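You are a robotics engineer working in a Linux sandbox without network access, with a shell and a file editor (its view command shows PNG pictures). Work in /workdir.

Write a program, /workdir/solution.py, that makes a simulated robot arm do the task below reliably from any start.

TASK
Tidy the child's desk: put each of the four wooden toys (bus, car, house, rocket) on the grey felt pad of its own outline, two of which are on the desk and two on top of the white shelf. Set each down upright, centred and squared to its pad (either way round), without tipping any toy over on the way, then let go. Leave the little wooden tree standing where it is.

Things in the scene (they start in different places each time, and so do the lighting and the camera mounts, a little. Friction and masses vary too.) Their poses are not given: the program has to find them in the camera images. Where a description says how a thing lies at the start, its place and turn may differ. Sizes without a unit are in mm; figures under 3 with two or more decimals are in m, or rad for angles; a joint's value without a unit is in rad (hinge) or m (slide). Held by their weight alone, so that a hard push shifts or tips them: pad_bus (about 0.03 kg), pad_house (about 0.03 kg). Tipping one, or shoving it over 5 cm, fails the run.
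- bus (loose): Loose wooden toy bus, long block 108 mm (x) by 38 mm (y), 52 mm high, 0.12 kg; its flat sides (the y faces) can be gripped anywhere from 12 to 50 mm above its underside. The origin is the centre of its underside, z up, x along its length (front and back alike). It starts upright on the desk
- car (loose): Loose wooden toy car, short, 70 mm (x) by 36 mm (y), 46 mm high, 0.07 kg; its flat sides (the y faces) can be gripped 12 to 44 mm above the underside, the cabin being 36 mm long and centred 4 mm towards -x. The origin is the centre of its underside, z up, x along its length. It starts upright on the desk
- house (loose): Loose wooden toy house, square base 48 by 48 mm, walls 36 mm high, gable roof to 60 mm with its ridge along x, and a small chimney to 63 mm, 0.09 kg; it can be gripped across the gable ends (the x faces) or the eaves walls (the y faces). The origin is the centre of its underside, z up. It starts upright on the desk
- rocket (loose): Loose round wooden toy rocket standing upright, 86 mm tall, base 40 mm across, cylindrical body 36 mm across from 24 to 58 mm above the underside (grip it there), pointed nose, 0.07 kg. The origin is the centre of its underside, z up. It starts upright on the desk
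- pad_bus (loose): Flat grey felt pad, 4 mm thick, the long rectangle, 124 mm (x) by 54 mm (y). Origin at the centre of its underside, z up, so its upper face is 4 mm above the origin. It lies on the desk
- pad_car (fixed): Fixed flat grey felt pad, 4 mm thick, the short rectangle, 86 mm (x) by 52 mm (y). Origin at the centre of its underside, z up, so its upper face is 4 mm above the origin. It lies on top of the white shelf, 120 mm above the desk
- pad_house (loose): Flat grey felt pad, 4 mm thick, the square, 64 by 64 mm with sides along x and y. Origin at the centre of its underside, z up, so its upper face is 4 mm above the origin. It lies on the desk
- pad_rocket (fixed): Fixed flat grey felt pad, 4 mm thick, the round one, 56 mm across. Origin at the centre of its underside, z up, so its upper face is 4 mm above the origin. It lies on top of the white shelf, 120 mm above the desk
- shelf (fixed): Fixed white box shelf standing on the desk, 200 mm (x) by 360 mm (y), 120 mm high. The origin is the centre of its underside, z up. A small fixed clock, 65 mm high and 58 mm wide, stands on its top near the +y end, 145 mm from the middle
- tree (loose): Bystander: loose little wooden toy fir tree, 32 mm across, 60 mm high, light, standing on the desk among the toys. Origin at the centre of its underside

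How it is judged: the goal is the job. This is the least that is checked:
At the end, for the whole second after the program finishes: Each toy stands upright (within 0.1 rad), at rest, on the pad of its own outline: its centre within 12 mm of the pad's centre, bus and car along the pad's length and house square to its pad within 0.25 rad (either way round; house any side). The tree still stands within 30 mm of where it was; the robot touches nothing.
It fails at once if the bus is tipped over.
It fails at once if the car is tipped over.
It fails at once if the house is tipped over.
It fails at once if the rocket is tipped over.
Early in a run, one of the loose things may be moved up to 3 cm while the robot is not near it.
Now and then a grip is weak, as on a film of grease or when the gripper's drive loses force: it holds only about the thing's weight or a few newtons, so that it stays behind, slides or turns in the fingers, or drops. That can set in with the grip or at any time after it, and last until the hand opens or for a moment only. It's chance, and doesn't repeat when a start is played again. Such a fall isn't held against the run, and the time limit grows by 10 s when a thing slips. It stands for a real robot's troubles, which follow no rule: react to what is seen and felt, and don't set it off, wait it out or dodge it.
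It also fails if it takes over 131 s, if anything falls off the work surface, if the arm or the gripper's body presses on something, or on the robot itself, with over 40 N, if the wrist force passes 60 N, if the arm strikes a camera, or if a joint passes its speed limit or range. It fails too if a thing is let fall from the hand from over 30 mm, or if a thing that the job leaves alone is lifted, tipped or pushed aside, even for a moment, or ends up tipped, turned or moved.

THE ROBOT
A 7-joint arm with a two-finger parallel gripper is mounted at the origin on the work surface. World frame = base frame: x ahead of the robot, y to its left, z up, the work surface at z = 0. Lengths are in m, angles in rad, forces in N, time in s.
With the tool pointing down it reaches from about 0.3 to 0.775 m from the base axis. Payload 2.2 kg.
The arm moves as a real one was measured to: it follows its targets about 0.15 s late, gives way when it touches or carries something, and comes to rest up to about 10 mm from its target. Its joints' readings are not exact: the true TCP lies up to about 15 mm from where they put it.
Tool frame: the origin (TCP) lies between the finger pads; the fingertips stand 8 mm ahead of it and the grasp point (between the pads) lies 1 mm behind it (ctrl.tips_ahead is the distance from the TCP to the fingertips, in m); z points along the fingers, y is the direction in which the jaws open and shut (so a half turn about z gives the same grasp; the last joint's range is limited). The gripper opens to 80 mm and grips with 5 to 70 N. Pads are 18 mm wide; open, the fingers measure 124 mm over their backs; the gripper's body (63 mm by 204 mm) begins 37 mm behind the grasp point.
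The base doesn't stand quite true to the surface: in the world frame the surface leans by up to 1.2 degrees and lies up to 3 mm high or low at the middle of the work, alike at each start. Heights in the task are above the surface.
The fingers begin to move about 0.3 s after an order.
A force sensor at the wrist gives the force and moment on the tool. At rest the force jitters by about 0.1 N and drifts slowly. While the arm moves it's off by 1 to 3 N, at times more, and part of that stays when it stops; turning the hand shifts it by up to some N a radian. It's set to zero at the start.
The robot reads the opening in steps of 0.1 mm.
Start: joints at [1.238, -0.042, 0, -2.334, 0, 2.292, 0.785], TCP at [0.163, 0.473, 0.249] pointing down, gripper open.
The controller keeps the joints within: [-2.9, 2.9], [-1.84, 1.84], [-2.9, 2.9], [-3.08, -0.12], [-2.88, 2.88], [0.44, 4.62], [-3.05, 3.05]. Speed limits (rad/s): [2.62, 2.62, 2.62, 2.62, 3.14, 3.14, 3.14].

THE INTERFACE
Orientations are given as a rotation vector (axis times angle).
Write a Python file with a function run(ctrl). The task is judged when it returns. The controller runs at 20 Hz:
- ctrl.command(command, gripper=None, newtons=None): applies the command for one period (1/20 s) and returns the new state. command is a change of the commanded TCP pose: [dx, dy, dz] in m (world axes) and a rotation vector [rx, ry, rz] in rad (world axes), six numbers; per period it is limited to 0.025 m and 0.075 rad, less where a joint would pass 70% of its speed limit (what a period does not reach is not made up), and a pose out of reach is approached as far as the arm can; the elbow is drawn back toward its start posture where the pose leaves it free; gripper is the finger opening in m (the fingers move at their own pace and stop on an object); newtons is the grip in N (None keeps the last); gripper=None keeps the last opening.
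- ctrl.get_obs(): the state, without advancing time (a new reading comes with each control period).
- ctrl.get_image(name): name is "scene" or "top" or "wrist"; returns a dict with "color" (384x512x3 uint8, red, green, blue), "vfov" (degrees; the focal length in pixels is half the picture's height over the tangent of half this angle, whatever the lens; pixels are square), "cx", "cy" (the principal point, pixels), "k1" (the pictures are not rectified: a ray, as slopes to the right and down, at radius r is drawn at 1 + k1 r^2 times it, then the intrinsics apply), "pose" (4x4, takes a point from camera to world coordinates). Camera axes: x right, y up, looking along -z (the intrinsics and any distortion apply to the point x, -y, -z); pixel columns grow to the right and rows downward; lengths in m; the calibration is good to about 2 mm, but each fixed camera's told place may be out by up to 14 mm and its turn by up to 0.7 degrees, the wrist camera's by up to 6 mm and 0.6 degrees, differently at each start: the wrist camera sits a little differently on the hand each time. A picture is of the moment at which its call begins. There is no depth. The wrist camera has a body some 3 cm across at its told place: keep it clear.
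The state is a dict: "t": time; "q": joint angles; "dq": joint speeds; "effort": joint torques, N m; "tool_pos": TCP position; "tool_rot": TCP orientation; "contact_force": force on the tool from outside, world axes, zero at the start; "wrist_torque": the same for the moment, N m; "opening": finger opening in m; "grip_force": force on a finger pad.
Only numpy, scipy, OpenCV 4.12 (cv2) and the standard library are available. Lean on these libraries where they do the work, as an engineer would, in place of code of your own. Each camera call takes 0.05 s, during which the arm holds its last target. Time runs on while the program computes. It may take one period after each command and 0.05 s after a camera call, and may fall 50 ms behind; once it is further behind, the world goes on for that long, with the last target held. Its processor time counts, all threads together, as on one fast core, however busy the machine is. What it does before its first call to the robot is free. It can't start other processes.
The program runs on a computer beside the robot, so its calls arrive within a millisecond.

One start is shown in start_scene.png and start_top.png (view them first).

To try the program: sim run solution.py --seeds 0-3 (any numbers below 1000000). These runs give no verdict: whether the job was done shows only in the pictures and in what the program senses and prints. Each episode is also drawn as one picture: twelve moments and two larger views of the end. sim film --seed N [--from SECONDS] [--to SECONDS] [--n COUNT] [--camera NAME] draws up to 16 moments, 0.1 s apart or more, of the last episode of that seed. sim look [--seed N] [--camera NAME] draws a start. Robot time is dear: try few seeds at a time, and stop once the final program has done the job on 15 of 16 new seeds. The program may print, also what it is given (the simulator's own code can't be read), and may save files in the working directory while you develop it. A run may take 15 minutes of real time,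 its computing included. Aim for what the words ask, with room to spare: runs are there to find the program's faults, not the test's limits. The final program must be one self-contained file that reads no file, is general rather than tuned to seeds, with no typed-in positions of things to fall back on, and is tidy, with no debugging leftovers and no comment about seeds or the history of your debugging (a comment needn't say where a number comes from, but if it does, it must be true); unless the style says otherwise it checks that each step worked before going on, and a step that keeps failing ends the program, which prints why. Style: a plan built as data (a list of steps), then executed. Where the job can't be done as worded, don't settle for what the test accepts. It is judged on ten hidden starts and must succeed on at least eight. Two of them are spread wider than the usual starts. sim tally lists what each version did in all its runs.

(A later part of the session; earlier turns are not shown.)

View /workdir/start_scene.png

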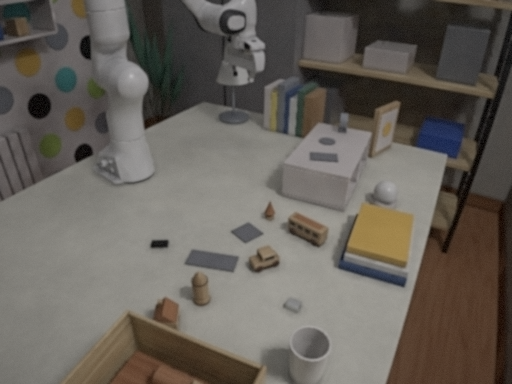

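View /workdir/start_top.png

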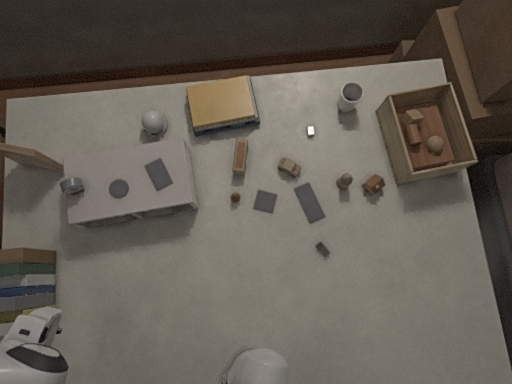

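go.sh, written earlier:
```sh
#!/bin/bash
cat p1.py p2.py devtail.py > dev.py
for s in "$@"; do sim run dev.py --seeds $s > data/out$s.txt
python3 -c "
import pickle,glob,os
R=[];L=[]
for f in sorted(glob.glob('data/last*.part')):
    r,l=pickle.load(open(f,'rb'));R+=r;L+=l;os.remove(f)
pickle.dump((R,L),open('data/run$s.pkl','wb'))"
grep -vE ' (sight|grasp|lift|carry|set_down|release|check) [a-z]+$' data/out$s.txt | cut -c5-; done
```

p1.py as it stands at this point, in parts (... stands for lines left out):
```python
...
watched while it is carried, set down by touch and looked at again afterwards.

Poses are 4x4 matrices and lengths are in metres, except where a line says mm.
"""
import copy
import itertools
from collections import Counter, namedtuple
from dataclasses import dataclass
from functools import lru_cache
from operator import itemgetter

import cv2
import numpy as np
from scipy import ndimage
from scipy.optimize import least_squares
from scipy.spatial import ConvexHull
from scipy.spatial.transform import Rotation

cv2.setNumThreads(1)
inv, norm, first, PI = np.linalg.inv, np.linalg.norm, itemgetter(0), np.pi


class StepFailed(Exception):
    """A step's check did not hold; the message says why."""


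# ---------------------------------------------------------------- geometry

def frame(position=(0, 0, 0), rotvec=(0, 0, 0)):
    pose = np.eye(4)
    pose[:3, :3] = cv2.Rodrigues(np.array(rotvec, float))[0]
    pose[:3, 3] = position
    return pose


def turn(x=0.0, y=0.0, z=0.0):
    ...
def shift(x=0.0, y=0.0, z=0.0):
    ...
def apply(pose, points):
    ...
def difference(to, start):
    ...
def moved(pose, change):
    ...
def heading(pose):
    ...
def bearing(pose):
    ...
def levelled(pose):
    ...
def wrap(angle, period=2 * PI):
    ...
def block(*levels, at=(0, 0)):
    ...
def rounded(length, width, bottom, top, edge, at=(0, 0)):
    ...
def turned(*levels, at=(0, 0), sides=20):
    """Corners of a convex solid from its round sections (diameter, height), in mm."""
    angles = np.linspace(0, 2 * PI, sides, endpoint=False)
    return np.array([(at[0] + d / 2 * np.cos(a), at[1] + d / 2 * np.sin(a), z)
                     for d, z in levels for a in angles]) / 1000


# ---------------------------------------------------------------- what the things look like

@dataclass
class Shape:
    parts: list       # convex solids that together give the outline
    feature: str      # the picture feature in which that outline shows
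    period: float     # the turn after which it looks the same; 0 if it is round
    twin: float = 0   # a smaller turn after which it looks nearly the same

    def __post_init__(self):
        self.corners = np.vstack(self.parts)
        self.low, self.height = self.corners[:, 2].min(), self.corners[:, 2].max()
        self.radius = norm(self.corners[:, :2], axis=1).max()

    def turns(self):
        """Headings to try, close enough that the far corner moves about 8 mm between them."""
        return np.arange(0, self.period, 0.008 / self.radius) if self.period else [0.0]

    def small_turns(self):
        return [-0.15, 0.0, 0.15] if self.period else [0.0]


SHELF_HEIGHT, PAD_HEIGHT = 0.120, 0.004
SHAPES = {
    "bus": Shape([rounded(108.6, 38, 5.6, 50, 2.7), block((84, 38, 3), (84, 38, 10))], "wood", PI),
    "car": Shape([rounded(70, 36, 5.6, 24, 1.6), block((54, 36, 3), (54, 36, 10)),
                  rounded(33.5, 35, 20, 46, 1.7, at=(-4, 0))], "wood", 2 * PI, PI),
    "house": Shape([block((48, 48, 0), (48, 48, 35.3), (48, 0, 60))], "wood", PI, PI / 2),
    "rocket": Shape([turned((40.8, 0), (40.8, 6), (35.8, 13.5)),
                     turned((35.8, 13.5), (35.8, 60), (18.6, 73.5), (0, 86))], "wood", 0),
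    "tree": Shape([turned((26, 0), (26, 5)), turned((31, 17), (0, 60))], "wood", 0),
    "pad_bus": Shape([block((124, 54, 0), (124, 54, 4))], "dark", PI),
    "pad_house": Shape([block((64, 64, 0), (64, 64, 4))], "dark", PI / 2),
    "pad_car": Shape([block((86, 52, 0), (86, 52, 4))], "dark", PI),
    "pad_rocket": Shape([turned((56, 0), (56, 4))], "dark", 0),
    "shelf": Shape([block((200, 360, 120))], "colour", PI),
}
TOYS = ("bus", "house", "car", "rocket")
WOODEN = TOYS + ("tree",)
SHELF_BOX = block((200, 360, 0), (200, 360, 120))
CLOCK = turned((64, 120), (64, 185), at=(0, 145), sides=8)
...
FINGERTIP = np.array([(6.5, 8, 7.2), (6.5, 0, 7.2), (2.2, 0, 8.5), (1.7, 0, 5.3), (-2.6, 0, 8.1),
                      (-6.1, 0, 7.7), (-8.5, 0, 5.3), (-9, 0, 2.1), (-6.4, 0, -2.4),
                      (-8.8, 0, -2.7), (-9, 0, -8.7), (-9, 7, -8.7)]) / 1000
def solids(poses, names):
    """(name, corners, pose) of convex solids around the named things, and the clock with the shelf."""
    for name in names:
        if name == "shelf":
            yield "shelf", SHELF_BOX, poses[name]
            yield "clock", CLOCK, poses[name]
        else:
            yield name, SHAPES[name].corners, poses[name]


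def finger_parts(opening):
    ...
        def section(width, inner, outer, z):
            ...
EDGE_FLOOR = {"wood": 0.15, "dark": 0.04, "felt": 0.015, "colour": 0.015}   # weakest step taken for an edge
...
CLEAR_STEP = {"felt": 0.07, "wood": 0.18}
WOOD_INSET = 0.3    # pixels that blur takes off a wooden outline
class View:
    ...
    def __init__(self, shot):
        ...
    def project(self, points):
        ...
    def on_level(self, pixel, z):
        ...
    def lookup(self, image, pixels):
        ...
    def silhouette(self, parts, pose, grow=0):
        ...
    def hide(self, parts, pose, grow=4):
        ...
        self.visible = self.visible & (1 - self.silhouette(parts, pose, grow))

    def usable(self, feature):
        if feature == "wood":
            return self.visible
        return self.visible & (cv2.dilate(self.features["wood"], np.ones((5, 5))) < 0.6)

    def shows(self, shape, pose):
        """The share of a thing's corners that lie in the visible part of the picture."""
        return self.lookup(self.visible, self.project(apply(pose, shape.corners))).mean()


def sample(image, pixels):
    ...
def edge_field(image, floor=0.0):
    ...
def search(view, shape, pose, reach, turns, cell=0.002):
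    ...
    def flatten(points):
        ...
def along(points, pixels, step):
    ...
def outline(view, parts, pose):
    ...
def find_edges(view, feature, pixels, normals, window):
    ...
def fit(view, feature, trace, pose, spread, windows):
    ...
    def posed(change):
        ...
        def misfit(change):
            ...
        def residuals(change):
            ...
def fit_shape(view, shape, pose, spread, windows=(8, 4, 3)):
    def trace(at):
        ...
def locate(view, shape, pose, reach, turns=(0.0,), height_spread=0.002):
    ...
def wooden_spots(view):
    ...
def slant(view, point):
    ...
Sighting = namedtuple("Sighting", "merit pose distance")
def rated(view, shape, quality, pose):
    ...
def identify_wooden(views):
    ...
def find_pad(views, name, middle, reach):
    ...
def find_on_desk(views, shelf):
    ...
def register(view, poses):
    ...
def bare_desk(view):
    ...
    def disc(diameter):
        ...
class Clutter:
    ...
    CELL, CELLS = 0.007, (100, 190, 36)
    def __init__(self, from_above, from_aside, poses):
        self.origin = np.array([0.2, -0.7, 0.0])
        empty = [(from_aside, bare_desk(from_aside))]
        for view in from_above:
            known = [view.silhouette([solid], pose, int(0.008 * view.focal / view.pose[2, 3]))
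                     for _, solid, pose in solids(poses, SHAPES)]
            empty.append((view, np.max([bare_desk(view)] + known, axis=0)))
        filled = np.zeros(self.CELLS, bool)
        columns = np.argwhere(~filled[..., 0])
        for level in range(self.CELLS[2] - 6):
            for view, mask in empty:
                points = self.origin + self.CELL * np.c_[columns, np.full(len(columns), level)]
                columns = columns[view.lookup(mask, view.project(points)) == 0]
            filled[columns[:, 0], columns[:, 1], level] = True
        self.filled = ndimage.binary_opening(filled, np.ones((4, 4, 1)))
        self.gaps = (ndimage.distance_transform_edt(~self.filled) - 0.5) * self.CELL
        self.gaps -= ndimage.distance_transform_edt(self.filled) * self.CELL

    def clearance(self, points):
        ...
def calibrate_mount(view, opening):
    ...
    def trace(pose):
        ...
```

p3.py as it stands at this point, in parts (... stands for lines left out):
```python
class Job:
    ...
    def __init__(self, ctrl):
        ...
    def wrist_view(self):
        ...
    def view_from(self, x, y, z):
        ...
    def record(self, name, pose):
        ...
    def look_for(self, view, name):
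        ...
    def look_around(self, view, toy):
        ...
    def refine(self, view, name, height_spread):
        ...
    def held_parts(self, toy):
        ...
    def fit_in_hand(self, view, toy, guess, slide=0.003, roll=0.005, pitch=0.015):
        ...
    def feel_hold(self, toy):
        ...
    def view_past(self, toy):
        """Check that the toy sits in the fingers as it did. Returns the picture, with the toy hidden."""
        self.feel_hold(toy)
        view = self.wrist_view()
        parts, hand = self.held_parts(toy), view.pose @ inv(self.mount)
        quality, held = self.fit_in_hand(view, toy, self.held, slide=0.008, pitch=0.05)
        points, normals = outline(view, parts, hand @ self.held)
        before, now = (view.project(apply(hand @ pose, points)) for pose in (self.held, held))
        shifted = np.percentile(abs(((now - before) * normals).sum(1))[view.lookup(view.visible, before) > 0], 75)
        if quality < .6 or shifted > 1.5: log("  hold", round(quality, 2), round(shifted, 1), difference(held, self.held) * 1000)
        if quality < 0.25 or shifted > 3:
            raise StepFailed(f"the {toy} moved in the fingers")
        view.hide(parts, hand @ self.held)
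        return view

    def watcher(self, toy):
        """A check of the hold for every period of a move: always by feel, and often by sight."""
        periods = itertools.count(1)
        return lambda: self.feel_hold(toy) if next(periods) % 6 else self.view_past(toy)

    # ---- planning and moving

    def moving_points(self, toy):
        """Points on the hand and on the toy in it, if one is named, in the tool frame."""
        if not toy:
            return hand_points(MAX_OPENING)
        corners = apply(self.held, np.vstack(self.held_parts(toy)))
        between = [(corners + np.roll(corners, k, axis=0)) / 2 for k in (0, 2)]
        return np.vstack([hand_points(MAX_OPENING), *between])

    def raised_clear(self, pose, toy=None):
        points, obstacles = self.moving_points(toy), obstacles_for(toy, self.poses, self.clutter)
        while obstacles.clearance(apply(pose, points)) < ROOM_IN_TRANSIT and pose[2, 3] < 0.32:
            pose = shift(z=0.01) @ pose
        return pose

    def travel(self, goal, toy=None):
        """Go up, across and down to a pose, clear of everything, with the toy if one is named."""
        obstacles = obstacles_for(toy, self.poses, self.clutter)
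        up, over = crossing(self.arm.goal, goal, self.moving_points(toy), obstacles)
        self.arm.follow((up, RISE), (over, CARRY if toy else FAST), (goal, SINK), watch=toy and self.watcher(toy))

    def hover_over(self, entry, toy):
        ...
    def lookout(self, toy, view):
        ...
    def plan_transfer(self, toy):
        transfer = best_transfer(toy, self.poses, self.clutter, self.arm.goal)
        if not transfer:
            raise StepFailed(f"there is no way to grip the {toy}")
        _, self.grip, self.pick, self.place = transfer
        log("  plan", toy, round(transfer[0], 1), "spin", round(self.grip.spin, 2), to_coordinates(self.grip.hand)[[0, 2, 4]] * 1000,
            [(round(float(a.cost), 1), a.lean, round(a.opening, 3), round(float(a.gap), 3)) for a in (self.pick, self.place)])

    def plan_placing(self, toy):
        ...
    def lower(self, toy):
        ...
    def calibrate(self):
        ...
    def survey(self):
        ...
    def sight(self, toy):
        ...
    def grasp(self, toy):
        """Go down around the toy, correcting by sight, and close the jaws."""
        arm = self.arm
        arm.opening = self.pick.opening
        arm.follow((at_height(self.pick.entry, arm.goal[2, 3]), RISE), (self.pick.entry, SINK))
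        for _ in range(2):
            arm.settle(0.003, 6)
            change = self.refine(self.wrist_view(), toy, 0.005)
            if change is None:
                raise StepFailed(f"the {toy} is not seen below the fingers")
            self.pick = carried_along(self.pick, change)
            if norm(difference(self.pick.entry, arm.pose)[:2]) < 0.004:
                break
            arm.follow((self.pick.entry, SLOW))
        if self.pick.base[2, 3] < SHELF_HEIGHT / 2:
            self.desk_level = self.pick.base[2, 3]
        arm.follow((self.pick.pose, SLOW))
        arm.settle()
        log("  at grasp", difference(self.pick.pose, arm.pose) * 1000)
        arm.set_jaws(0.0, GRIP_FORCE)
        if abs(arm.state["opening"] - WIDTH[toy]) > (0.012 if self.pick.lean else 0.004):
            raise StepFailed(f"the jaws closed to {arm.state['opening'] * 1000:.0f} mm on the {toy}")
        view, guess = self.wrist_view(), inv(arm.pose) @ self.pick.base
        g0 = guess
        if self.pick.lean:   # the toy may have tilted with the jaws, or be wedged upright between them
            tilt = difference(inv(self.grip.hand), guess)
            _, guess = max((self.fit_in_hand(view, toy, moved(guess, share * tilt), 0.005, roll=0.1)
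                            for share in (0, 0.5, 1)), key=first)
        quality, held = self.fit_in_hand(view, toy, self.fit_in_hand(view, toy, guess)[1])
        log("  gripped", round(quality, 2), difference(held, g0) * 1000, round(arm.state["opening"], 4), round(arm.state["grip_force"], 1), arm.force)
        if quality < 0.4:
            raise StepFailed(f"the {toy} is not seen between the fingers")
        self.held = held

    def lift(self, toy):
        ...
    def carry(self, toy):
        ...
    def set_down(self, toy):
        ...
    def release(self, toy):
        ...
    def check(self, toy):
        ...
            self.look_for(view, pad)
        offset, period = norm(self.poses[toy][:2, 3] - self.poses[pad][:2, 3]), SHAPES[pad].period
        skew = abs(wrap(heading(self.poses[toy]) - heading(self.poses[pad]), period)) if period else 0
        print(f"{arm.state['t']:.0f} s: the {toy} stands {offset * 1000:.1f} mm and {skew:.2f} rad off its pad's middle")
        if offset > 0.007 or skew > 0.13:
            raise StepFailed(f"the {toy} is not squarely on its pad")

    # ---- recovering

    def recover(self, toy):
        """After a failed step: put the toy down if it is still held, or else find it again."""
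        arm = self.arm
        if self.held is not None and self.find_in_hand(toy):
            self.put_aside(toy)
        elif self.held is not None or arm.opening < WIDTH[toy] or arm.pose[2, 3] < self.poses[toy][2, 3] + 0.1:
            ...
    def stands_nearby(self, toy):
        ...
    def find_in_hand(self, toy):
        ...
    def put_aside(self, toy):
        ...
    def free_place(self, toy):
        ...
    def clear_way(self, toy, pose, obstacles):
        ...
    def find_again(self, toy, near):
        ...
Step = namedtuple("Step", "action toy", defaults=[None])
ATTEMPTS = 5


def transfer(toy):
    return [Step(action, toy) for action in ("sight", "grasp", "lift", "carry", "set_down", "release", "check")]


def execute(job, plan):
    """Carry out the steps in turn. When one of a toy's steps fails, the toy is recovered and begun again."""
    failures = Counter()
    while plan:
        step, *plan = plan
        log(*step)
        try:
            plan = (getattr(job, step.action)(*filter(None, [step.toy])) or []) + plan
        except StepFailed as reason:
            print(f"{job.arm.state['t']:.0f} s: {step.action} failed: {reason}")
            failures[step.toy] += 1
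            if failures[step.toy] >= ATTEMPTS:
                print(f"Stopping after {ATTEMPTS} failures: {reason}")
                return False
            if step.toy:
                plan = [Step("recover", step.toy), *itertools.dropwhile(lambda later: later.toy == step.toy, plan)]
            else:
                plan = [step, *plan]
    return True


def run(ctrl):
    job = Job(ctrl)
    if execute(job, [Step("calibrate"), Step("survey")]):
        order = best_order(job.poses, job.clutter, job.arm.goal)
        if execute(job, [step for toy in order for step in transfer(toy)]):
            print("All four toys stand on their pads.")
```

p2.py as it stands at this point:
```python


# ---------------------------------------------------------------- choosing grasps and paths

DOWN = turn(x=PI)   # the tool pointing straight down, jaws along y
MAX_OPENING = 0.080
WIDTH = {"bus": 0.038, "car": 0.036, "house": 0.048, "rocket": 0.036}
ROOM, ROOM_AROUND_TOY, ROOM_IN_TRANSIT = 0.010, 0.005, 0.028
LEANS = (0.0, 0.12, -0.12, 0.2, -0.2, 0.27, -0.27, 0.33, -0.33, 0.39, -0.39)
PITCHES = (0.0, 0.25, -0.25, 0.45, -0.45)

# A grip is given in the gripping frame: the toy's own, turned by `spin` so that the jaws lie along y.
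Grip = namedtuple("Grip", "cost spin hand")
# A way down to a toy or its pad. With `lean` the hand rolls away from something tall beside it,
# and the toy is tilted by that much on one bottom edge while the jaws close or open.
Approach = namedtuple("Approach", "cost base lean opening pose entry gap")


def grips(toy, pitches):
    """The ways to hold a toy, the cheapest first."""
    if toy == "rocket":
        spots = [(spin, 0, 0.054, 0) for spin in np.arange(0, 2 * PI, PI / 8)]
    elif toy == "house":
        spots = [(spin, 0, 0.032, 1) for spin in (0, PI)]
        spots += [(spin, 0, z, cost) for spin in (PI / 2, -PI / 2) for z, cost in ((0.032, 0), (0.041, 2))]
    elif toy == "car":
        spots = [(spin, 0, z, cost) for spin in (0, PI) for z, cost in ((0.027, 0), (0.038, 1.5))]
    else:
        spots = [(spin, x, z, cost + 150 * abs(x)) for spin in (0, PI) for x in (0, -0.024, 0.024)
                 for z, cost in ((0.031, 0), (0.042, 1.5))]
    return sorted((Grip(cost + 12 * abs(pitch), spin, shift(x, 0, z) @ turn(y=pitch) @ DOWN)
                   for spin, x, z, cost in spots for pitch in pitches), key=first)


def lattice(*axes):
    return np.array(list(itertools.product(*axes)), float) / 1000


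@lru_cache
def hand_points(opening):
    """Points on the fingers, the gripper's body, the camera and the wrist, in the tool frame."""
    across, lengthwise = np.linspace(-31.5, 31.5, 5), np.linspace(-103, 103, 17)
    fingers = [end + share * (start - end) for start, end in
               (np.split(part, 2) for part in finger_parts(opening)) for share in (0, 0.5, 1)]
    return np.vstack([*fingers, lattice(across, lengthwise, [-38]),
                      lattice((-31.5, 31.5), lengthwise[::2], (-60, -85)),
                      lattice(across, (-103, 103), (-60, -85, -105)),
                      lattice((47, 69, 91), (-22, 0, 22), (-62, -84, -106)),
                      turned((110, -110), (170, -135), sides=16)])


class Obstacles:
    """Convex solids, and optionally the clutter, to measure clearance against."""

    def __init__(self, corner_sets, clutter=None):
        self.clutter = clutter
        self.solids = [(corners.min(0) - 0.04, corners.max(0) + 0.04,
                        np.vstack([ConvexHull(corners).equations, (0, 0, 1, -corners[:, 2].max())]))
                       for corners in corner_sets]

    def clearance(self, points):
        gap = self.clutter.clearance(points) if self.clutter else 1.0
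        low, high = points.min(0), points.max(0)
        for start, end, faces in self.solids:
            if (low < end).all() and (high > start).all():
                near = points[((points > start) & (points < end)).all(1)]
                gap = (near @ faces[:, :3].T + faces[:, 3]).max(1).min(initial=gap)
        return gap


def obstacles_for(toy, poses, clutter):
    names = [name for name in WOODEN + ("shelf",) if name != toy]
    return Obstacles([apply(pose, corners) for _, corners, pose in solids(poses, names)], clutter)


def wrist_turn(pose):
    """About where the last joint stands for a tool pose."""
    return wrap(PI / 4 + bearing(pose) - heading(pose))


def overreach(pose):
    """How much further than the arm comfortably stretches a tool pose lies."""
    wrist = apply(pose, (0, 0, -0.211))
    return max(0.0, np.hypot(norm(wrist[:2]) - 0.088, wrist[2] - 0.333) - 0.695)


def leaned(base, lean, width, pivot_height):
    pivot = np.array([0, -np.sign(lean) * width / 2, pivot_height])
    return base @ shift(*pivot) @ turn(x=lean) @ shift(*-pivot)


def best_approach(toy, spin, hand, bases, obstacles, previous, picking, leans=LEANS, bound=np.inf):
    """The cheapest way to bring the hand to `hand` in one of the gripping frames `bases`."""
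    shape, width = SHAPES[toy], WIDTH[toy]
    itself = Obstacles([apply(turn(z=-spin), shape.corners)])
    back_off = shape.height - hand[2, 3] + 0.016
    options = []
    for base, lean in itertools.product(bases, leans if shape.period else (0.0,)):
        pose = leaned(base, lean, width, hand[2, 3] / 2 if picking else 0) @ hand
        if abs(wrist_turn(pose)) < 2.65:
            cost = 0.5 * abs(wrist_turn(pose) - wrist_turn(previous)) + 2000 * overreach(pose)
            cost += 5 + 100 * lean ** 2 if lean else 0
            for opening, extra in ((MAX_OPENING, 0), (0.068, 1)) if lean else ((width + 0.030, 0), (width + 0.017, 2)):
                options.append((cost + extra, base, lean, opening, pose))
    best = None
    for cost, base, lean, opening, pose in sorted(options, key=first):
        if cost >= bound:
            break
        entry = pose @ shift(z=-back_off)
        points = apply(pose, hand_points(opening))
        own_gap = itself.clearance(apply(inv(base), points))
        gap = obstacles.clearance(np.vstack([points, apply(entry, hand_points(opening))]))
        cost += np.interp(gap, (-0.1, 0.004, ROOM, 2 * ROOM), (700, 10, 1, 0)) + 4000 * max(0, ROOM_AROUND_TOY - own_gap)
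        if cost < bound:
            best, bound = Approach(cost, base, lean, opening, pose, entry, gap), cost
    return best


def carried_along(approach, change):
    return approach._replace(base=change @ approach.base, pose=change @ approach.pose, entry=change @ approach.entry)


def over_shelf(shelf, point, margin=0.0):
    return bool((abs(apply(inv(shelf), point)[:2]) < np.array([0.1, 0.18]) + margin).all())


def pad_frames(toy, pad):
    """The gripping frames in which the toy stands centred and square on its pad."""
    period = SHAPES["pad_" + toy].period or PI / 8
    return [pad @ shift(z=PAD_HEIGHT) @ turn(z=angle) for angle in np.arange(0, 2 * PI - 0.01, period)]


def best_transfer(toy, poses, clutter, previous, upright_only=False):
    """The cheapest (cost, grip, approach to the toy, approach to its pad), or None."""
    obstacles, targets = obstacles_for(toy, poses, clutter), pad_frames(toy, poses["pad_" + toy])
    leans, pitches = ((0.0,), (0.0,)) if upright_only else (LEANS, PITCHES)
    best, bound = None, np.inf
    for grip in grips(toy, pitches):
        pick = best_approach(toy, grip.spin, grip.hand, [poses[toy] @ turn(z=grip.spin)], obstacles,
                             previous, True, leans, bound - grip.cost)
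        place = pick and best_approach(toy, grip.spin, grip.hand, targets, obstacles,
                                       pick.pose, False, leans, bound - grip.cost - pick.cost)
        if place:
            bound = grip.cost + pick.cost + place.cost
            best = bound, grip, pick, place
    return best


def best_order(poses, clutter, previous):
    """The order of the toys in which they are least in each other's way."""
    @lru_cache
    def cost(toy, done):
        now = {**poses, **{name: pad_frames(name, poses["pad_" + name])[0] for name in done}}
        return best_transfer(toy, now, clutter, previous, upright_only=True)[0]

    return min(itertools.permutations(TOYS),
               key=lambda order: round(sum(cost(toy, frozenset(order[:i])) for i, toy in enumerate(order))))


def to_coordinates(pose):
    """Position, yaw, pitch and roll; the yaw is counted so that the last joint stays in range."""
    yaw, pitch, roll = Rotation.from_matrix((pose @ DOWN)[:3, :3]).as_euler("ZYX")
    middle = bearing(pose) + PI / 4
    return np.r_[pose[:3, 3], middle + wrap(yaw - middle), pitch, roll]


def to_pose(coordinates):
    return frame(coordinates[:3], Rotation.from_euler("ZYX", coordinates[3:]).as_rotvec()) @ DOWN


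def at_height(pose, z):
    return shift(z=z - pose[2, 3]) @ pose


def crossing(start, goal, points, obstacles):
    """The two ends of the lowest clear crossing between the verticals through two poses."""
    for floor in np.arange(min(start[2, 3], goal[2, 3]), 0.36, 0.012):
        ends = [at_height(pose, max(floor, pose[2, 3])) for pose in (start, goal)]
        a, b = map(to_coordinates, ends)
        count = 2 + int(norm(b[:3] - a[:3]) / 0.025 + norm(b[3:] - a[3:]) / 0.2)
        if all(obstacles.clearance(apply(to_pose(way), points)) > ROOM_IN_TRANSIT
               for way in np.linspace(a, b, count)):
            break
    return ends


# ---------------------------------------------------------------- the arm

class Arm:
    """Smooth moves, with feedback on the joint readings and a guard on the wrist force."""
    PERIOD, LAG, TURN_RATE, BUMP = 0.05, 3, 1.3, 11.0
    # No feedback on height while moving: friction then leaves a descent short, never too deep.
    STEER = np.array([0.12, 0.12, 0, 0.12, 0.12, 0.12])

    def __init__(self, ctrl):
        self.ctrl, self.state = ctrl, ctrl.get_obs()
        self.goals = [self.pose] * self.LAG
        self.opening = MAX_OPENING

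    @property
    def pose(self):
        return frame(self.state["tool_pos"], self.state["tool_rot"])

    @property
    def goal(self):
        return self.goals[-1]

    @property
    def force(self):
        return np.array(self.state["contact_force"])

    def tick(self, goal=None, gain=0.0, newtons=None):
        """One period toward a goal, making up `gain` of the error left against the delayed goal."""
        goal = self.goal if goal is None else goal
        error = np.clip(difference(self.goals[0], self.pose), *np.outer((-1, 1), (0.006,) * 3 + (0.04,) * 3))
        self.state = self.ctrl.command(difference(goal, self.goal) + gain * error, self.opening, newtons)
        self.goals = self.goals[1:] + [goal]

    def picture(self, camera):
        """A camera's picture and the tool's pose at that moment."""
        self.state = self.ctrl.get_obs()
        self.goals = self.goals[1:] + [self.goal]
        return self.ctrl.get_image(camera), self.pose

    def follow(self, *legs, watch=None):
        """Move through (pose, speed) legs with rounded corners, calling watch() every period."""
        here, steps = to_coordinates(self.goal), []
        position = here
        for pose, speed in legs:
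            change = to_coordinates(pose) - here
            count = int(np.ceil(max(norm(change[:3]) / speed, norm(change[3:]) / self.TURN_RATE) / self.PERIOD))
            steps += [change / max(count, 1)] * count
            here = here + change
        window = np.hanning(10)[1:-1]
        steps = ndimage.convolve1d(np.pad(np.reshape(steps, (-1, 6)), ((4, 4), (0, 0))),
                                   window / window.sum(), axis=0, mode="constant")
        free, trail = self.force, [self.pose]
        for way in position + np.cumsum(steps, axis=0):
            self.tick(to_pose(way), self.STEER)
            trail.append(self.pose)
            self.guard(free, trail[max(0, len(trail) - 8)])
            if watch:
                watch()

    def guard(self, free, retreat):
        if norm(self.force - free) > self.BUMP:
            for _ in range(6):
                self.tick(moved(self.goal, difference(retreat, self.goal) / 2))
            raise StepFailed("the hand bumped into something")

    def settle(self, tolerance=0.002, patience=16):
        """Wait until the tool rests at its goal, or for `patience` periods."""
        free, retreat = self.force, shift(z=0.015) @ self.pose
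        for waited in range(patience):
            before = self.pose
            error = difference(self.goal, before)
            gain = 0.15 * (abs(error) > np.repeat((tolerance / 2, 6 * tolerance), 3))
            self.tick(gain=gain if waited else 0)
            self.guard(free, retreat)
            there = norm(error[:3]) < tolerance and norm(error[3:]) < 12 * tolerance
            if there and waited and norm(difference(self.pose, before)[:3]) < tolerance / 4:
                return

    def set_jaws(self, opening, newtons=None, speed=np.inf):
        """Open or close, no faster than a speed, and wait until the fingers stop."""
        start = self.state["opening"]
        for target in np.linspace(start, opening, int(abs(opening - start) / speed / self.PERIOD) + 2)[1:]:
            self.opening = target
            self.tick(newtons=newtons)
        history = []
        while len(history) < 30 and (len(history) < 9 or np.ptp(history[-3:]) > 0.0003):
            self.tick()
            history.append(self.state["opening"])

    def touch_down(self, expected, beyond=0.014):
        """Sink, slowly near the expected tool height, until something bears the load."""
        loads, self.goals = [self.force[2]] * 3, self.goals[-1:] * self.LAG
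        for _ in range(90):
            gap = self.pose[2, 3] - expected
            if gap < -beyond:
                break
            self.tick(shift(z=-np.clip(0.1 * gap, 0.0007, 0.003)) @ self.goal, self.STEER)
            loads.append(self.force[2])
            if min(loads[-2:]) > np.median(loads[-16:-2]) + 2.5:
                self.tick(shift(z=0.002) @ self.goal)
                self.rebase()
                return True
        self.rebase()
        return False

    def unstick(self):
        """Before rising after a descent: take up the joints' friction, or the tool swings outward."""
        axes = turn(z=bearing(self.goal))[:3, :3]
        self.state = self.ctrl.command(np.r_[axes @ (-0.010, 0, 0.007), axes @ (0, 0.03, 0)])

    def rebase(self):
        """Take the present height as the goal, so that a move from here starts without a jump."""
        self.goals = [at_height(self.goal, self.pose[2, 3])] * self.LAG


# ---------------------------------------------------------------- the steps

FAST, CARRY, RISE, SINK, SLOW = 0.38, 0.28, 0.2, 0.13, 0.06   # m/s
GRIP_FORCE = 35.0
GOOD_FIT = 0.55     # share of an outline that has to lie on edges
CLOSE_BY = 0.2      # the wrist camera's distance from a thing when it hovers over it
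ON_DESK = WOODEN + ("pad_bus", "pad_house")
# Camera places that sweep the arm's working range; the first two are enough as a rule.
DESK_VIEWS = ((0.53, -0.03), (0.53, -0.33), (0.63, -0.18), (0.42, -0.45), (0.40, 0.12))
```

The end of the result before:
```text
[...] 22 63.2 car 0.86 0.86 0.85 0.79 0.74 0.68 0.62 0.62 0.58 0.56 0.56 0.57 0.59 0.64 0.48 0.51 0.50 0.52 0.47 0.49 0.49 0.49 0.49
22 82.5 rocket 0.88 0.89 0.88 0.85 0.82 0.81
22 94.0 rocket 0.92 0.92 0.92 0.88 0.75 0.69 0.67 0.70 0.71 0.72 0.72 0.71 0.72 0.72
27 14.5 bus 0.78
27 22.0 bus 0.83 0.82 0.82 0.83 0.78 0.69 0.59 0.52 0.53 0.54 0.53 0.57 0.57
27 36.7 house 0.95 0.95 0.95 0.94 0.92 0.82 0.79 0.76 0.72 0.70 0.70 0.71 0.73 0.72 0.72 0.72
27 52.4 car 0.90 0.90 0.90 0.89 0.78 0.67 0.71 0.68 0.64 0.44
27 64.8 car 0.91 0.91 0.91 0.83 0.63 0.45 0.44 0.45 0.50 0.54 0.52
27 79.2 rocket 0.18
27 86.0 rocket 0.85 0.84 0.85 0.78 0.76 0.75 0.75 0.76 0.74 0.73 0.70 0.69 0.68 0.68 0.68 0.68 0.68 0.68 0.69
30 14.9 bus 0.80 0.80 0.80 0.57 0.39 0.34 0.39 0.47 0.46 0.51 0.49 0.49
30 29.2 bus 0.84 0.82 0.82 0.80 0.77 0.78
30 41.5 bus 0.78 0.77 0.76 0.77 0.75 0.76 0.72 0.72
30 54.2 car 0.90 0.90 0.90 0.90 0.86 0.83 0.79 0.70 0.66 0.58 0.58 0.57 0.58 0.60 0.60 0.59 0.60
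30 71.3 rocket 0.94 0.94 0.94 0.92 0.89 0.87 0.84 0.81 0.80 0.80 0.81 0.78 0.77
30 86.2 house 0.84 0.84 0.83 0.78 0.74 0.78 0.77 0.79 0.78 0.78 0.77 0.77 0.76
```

```bash
cd /workdir; cat p1.py p2.py p3.py > src.py; python3 - <<'E'
s=open('/workdir/src.py').read()
def rep(a,b):
    global s
    assert a in s,a
    s=s.replace(a,b)
rep('rounded(108.6, 38, 5.6, 50, 2.7), block((84, 38, 3), (84, 38, 10))','rounded(108.6, 38, 7, 50, 3), block((104.5, 29.5, 0), (104.5, 29.5, 10))')
rep('''rounded(70, 36, 5.6, 24, 1.6), block((54, 36, 3), (54, 36, 10)),
                  rounded(33.5, 35, 20, 46, 1.7, at=(-4, 0))]''','''rounded(70, 36, 7, 24.4, 1.7), block((64.5, 30, 0), (64.5, 30, 10)),
                  block((56, 37, 4), (56, 37, 12)), rounded(33, 35, 20, 46, 2, at=(-4, 0))]''')
rep('''    def shows(self''','''    def grain(self):
        """Fine detail such as wood grain, which hardly changes with the light."""
        colour = self.features["colour"][..., :2].copy()
        return np.tanh((cv2.GaussianBlur(colour, (0, 0), 1) - cv2.GaussianBlur(colour, (0, 0), 3)) / 0.02)

    def shows(self''')
a=s.index("        if quality < .6 or shifted");b=s.index("        view.hide(parts, hand @ self.held)")
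s=s[:a]+'''        inside, grain = self.grain
        likeness = np.corrcoef(grain, view.grain()[inside].ravel())[0, 1]
        if quality < .5 or shifted > 3 or likeness < .4: log("  hold", round(quality, 2), round(shifted, 1), round(likeness, 2), difference(held, self.held) * 1000)
        if shifted > (2 if likeness < 0.3 else 7) or max(quality, likeness) < 0.3:
            raise StepFailed(f"the {toy} moved in the fingers")
'''+s[b:]
rep('''        self.held = held

    def lift''','''        inside = view.silhouette(self.held_parts(toy), view.pose @ inv(self.mount) @ held)
        inside = cv2.erode(inside, np.ones((15, 15), np.uint8)) > 0
        self.held, self.grain = held, (inside, view.grain()[inside].ravel())

    def lift''')
rep('''in the tool frame

    # ---- looking''','''in the tool frame
        self.grain = None      # its pixels in the wrist picture, and their grain when it was gripped
        self.caution = 0.0     # extra room kept after the hand has bumped into something

    # ---- looking''')
rep("        g0 = guess\n","        g0 = guess  # dev\n")
rep("* 1000,\n            [(round","* 1000, [(round")
# obstacles with a margin
rep('''    def __init__(self, corner_sets, clutter=None):
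        self.clutter = clutter''','''    def __init__(self, corner_sets, clutter=None, margin=0.0):
        self.clutter, self.margin = clutter, margin''')
rep("min(initial=gap)\n        return gap\n","min(initial=gap)\n        return gap - self.margin\n")
a=s.index("def obstacles_for");b=s.index("def wrist_turn");s=s[:a]+s[b:]
rep("def best_transfer(toy, poses, clutter, previous","def best_transfer(toy, poses, obstacles, previous")
rep('obstacles, targets = obstacles_for(toy, poses, clutter), pad_frames','targets = pad_frames')
rep("def best_order(poses, clutter, previous)","def best_order(poses, obstacles_for, previous)")
rep("best_transfer(toy, now, clutter, previous","best_transfer(toy, now, obstacles_for(toy, now), previous")
rep("best_transfer(toy, self.poses, self.clutter,","best_transfer(toy, self.poses, self.obstacles(toy),")
rep("obstacles_for(toy, self.poses, self.clutter)","self.obstacles(toy)")
rep("best_order(job.poses, job.clutter,","best_order(job.poses, job.obstacles,")
rep('''    def moving_points(''','''    def obstacles(self, toy, poses=None):
        """Everything but the named toy."""
        names = [name for name in WOODEN + ("shelf",) if name != toy]
        corner_sets = [apply(pose, corners) for corners, pose in solids(poses or self.poses, names)]
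        return Obstacles(corner_sets, self.clutter, self.caution)

    def moving_points(''')
rep('"""(name, corners, pose) of','"""(corners, pose) of');rep('yield "shelf", SHELF','yield SHELF');rep('yield "clock", CLOCK','yield CLOCK');rep("yield name, SHAPES","yield SHAPES");rep("for _, solid, pose in solids","for solid, pose in solids")
rep('''the message says why."""
''','''the message says why."""


class Bumped(StepFailed):
    """The hand met something unexpected."""
''')
rep('raise StepFailed("the hand bumped','raise Bumped("the hand bumped')
# arm
rep('''        self.opening = MAX_OPENING

    @property''','''        self.opening = MAX_OPENING
        self.slack = 0.0   # how much of the friction's dead band lies between here and rising

    @property''')
rep("    PERIOD, LAG, TURN_RATE, BUMP = 0.05, 3, 1.3, 11.0\n","""    PERIOD, LAG = 0.05, 3   # s; periods by which the arm follows its goals
    TURN_RATE, BUMP = 1.3, 11.0   # rad/s; N
    # What joint friction swallows when a descent turns into a rise: outward, sideways, up, and the turns.
    DEAD_BAND = np.array([-0.010, 0, 0.007, 0, 0.03, 0])
""")
a=s.index("        error = np.clip(difference(self.goals[0]");b=s.index("    def picture(")
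s=s[:a]+'''        error, step = difference(self.goals[0], self.pose), difference(goal, self.goal)
        usual = np.clip(error, -self.USUAL_ERROR, self.USUAL_ERROR)
        feedback = gain * usual + np.max(gain) * np.clip(error - usual, -self.USUAL_ERROR, self.USUAL_ERROR)
        self.state = self.ctrl.command(step + feedback, self.opening, newtons)
        self.goals = self.goals[1:] + [goal]
        self.slack = np.clip(self.slack - step[2] / self.DEAD_BAND[2], 0, 1)
        self.worst = max(getattr(self, "worst", (0,)), (round(norm(error[:3]) * 1000), round(self.state["t"], 1)))  # dev

'''+s[b:]
rep('''    # No feedback on height while moving: friction then leaves a descent short, never too deep.
''','''    USUAL_ERROR = np.array([0.008] * 3 + [0.04] * 3)
    # A usual error in height is left while moving: friction then keeps a descent short, never too deep.
''')
rep('''        self.state = self.ctrl.command(np.r_[axes @ (-0.010, 0, 0.007), axes @ (0, 0.03, 0)])
''','''        self.state = self.ctrl.command(self.slack * (self.DEAD_BAND.reshape(2, 3) @ axes.T).ravel())
        self.slack = 0.0
''')
rep('''    # ---- recovering
''','''    def recheck(self, toy):
        """Look once more at a toy on the desk, past which the arm has worked since, if there is time."""
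        if self.arm.state["t"] < LAST_CHECK:
            self.check(toy)

    # ---- recovering
''')
rep("ON_DESK = WOODEN","LAST_CHECK = 105    # s; later than this there is no time to set a toy right again\nON_DESK = WOODEN")
a=s.index("def execute(")
s=s[:a]+'''def execute(job, plan):
    """Carry out the steps in turn. A step may return further steps, which then come next.

    When one of a toy's steps fails, the rest of them give way to its recovery.
    """
    failures = Counter()
    while plan:
        step, *plan = plan
        log(*step)
        try:
            plan = (getattr(job, step.action)(*filter(None, [step.toy])) or []) + plan
        except StepFailed as reason:
            print(f"{job.arm.state['t']:.0f} s: {step.action} failed: {reason}")
            failures[step.toy] += 1
            job.caution += 0.005 * isinstance(reason, Bumped)
            if failures[step.toy] >= ATTEMPTS:
                print(f"Stopping after {ATTEMPTS} failures: {reason}")
                if job.held is not None:
                    with suppress(StepFailed):
                        job.recover(step.toy)
                return False
            if step.toy:
                plan = [Step("recover", step.toy), *itertools.dropwhile(lambda later: later.toy == step.toy, plan)]
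            else:
                plan = [step, *plan]
    return True


def run(ctrl):
    job = Job(ctrl)
    if not execute(job, [Step("calibrate"), Step("survey")]):
        return
    order = best_order(job.poses, job.obstacles, job.arm.goal)
    plan = [step for toy in order for step in transfer(toy)]
    plan += [Step("recheck", toy) for toy in order[:-1] if "pad_" + toy in ON_DESK]
    if execute(job, plan):
        print("All four toys stand on their pads.")
    log("worst", job.arm.worst)
'''
rep("from dataclasses","from contextlib import suppress\nfrom dataclasses")
open('/workdir/src.py','w').write(s)
E
sed -i 's/cat p1.py p2.py p3.py devtail.py > dev.py/cat src.py devtail.py > dev.py; grep -vE "(^|[ :])log\\(|# dev$" src.py > solution.py/' go.sh
sed -i 's/^grep -vE . (sight.*$/grep -E "${PAT:-seed|peaks|failed|stands|All four|Stopping|Error|File|hold|worst|merits|again|in hand}" data\/out$s.txt | sed "s,^ *,,"; done/' go.sh; cat go.sh; ./go.sh 21 49 40 39; python3 -m py_compile solution.py; grep -n "log(" solution.py
```

```text
#!/bin/bash
cat src.py devtail.py > dev.py; grep -vE "(^|[ :])log\(|# dev$" src.py > solution.py
for s in "$@"; do sim run dev.py --seeds $s > data/out$s.txt
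python3 -c "
import pickle,glob,os
R=[];L=[]
for f in sorted(glob.glob('data/last*.part')):
    r,l=pickle.load(open(f,'rb'));R+=r;L+=l;os.remove(f)
pickle.dump((R,L),open('data/run$s.pkl','wb'))"
grep -E "${PAT:-seed|peaks|failed|stands|All four|Stopping|Error|File|hold|worst|merits|again|in hand}" data/out$s.txt | sed "s,^ *,,"; done
seed 21: ran (76.09 s, 2.94 s of it while the program computed)
peaks (forces smoothed over 0.04 s; joint_speed as a share of its limit): {'wrist_N': 4.66, 'joint_speed': 0.6}
8.7   merits {'shelf': 0.89, 'pad_car': 1.02, 'pad_rocket': 1.0, 'bus': 0.8, 'house': 0.93, 'car': 0.92, 'rocket': 0.86, 'tree': 0.96, 'pad_bus': 0.95, 'pad_house': 0.83}
20.7   hold 0.88 3.4 0.56 [ 0.6 -0.6  3.1  0.7 47.9  1. ]
25 s: the house stands 1.4 mm and 0.01 rad off its pad's middle
34 s: carry failed: the pad_bus is not where it was seen
33.7   found in hand 0.95 [ -1.3  -0.1  -0.5  -0.3 -31.2   6.6]
39 s: the bus stands 6.0 mm and 0.01 rad off its pad's middle
48.0   hold 0.73 5.2 0.47 [-0.  -0.1  3.6 -1.8 56.   6. ]
55 s: the car stands 0.5 mm and 0.01 rad off its pad's middle
70 s: the rocket stands 0.7 mm and 0.00 rad off its pad's middle
72 s: the house stands 4.4 mm and 0.06 rad off its pad's middle
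75 s: the bus stands 3.8 mm and 0.03 rad off its pad's middle
All four toys stand on their pads.
74.7 worst (33, 71.0)
seed 21 drawn, picture: /workdir/pics/film_17_21.png
seed 49: ran (79.13 s, 3.08 s of it while the program computed)
peaks (forces smoothed over 0.04 s; joint_speed as a share of its limit): {'wrist_N': 4.13, 'joint_speed': 0.73}
9.1   merits {'shelf': 0.97, 'pad_car': 0.91, 'pad_rocket': 0.98, 'bus': 0.93, 'house': 0.93, 'car': 0.73, 'rocket': 0.95, 'tree': 0.96, 'pad_bus': 0.92, 'pad_house': 0.86}
27 s: the house stands 1.2 mm and 0.03 rad off its pad's middle
42 s: the bus stands 2.7 mm and 0.00 rad off its pad's middle
57 s: the car stands 1.6 mm and 0.01 rad off its pad's middle
75 s: the rocket stands 1.7 mm and 0.00 rad off its pad's middle
76 s: the house stands 3.9 mm and 0.02 rad off its pad's middle
78 s: the bus stands 2.0 mm and 0.00 rad off its pad's middle
All four toys stand on their pads.
77.7 worst (46, 75.5)
seed 49 drawn, picture: /workdir/pics/film_18_49.png
seed 40: ran (101.81 s, 10.61 s of it while the program computed)
peaks (forces smoothed over 0.04 s; joint_speed as a share of its limit): {'wrist_N': 12.52, 'joint_speed': 0.51}
20.7   merits {'shelf': 1.0, 'pad_car': 1.02, 'pad_rocket': 1.04, 'bus': 0.87, 'house': 0.97, 'car': 0.57, 'rocket': 0.94, 'tree': 0.92, 'pad_bus': 0.87, 'pad_house': 0.98}
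36 s: the bus stands 1.8 mm and 0.00 rad off its pad's middle
51 s: the house stands 1.8 mm and 0.03 rad off its pad's middle
60 s: carry failed: the hand bumped into something
59.7   found in hand 0.86 [-0.1  0.2  1.1  0.6  6.9 -0.8]
80 s: the car stands 4.6 mm and 0.01 rad off its pad's middle
96 s: the rocket stands 1.7 mm and 0.00 rad off its pad's middle
99 s: the bus stands 1.6 mm and 0.01 rad off its pad's middle
100 s: the house stands 0.9 mm and 0.03 rad off its pad's middle
All four toys stand on their pads.
100.4 worst (78, 59.6)
seed 40 drawn, picture: /workdir/pics/film_19_40.png
seed 39: ran (94.22 s, 3.32 s of it while the program computed)
peaks (forces smoothed over 0.04 s; joint_speed as a share of its limit): {'wrist_N': 7.39, 'joint_speed': 0.63}
8.3   merits {'shelf': 1.0, 'pad_car': 1.03, 'pad_rocket': 0.86, 'bus': 0.78, 'house': 0.85, 'car': 0.8, 'rocket': 0.92, 'tree': 0.98, 'pad_bus': 0.95, 'pad_house': 1.02}
14.5   hold 0.98 11.1 0.79 [ 3.9  0.2  2.  -0.1 56.1 -2.9]
14 s: lift failed: the bus moved in the fingers
14.6   found in hand 0.98 [ 3.8  0.2  2.  -0.2 54.8 -2.4]
26.3   hold 0.95 10.3 0.79 [ 3.2 -0.2 -0.3 -0.  11.3  0.2]
26 s: carry failed: the bus moved in the fingers
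26.4   found in hand 0.93 [ -0.4  -0.2  -3.7   0.2 -66.6  -1.3]
42 s: the bus stands 2.2 mm and 0.00 rad off its pad's middle
52.5   hold 0.97 0.9 0.36 [ -0.3  -0.2  -0.3  -6.5 -19.9  13.6]
58 s: the house stands 0.5 mm and 0.00 rad off its pad's middle
73 s: the rocket stands 2.7 mm and 0.00 rad off its pad's middle
81.9   hold 0.87 2.0 0.39 [-1.1 -0.   0.9  0.   1.8  4.4]
82.2   hold 0.85 1.9 0.33 [-1.   0.1  0.7  0.   1.5  3.3]
82.6   hold 0.87 2.0 0.31 [ -1.6   0.2   0.4  -0.1 -34.6   1.5]
83.0   hold 0.87 1.9 0.31 [ -1.6   0.2   0.4   0.1 -32.1  -0.8]
83.4   hold 0.83 1.8 0.31 [ -1.5   0.2   0.4   0.3 -32.8  -1.4]
83.8   hold 0.9 1.8 0.34 [-1.   0.1  0.7  0.3  3.8  1.3]
84.1   hold 0.92 7.1 0.35 [-3.9  0.   1.4  0.4 14.6  5. ]
84 s: set_down failed: the car moved in the fingers
84.2   found in hand 0.95 [-3.9  0.1  1.4 -0.2 11.3  4.9]
89 s: the car stands 7.0 mm and 0.02 rad off its pad's middle
92 s: the bus stands 1.3 mm and 0.02 rad off its pad's middle
93 s: the house stands 2.3 mm and 0.00 rad off its pad's middle
All four toys stand on their pads.
92.7 worst (32, 50.5)
seed 39 drawn, picture: /workdir/pics/film_20_39.png
189:        red, green, blue = cv2.split(cv2.log(
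```

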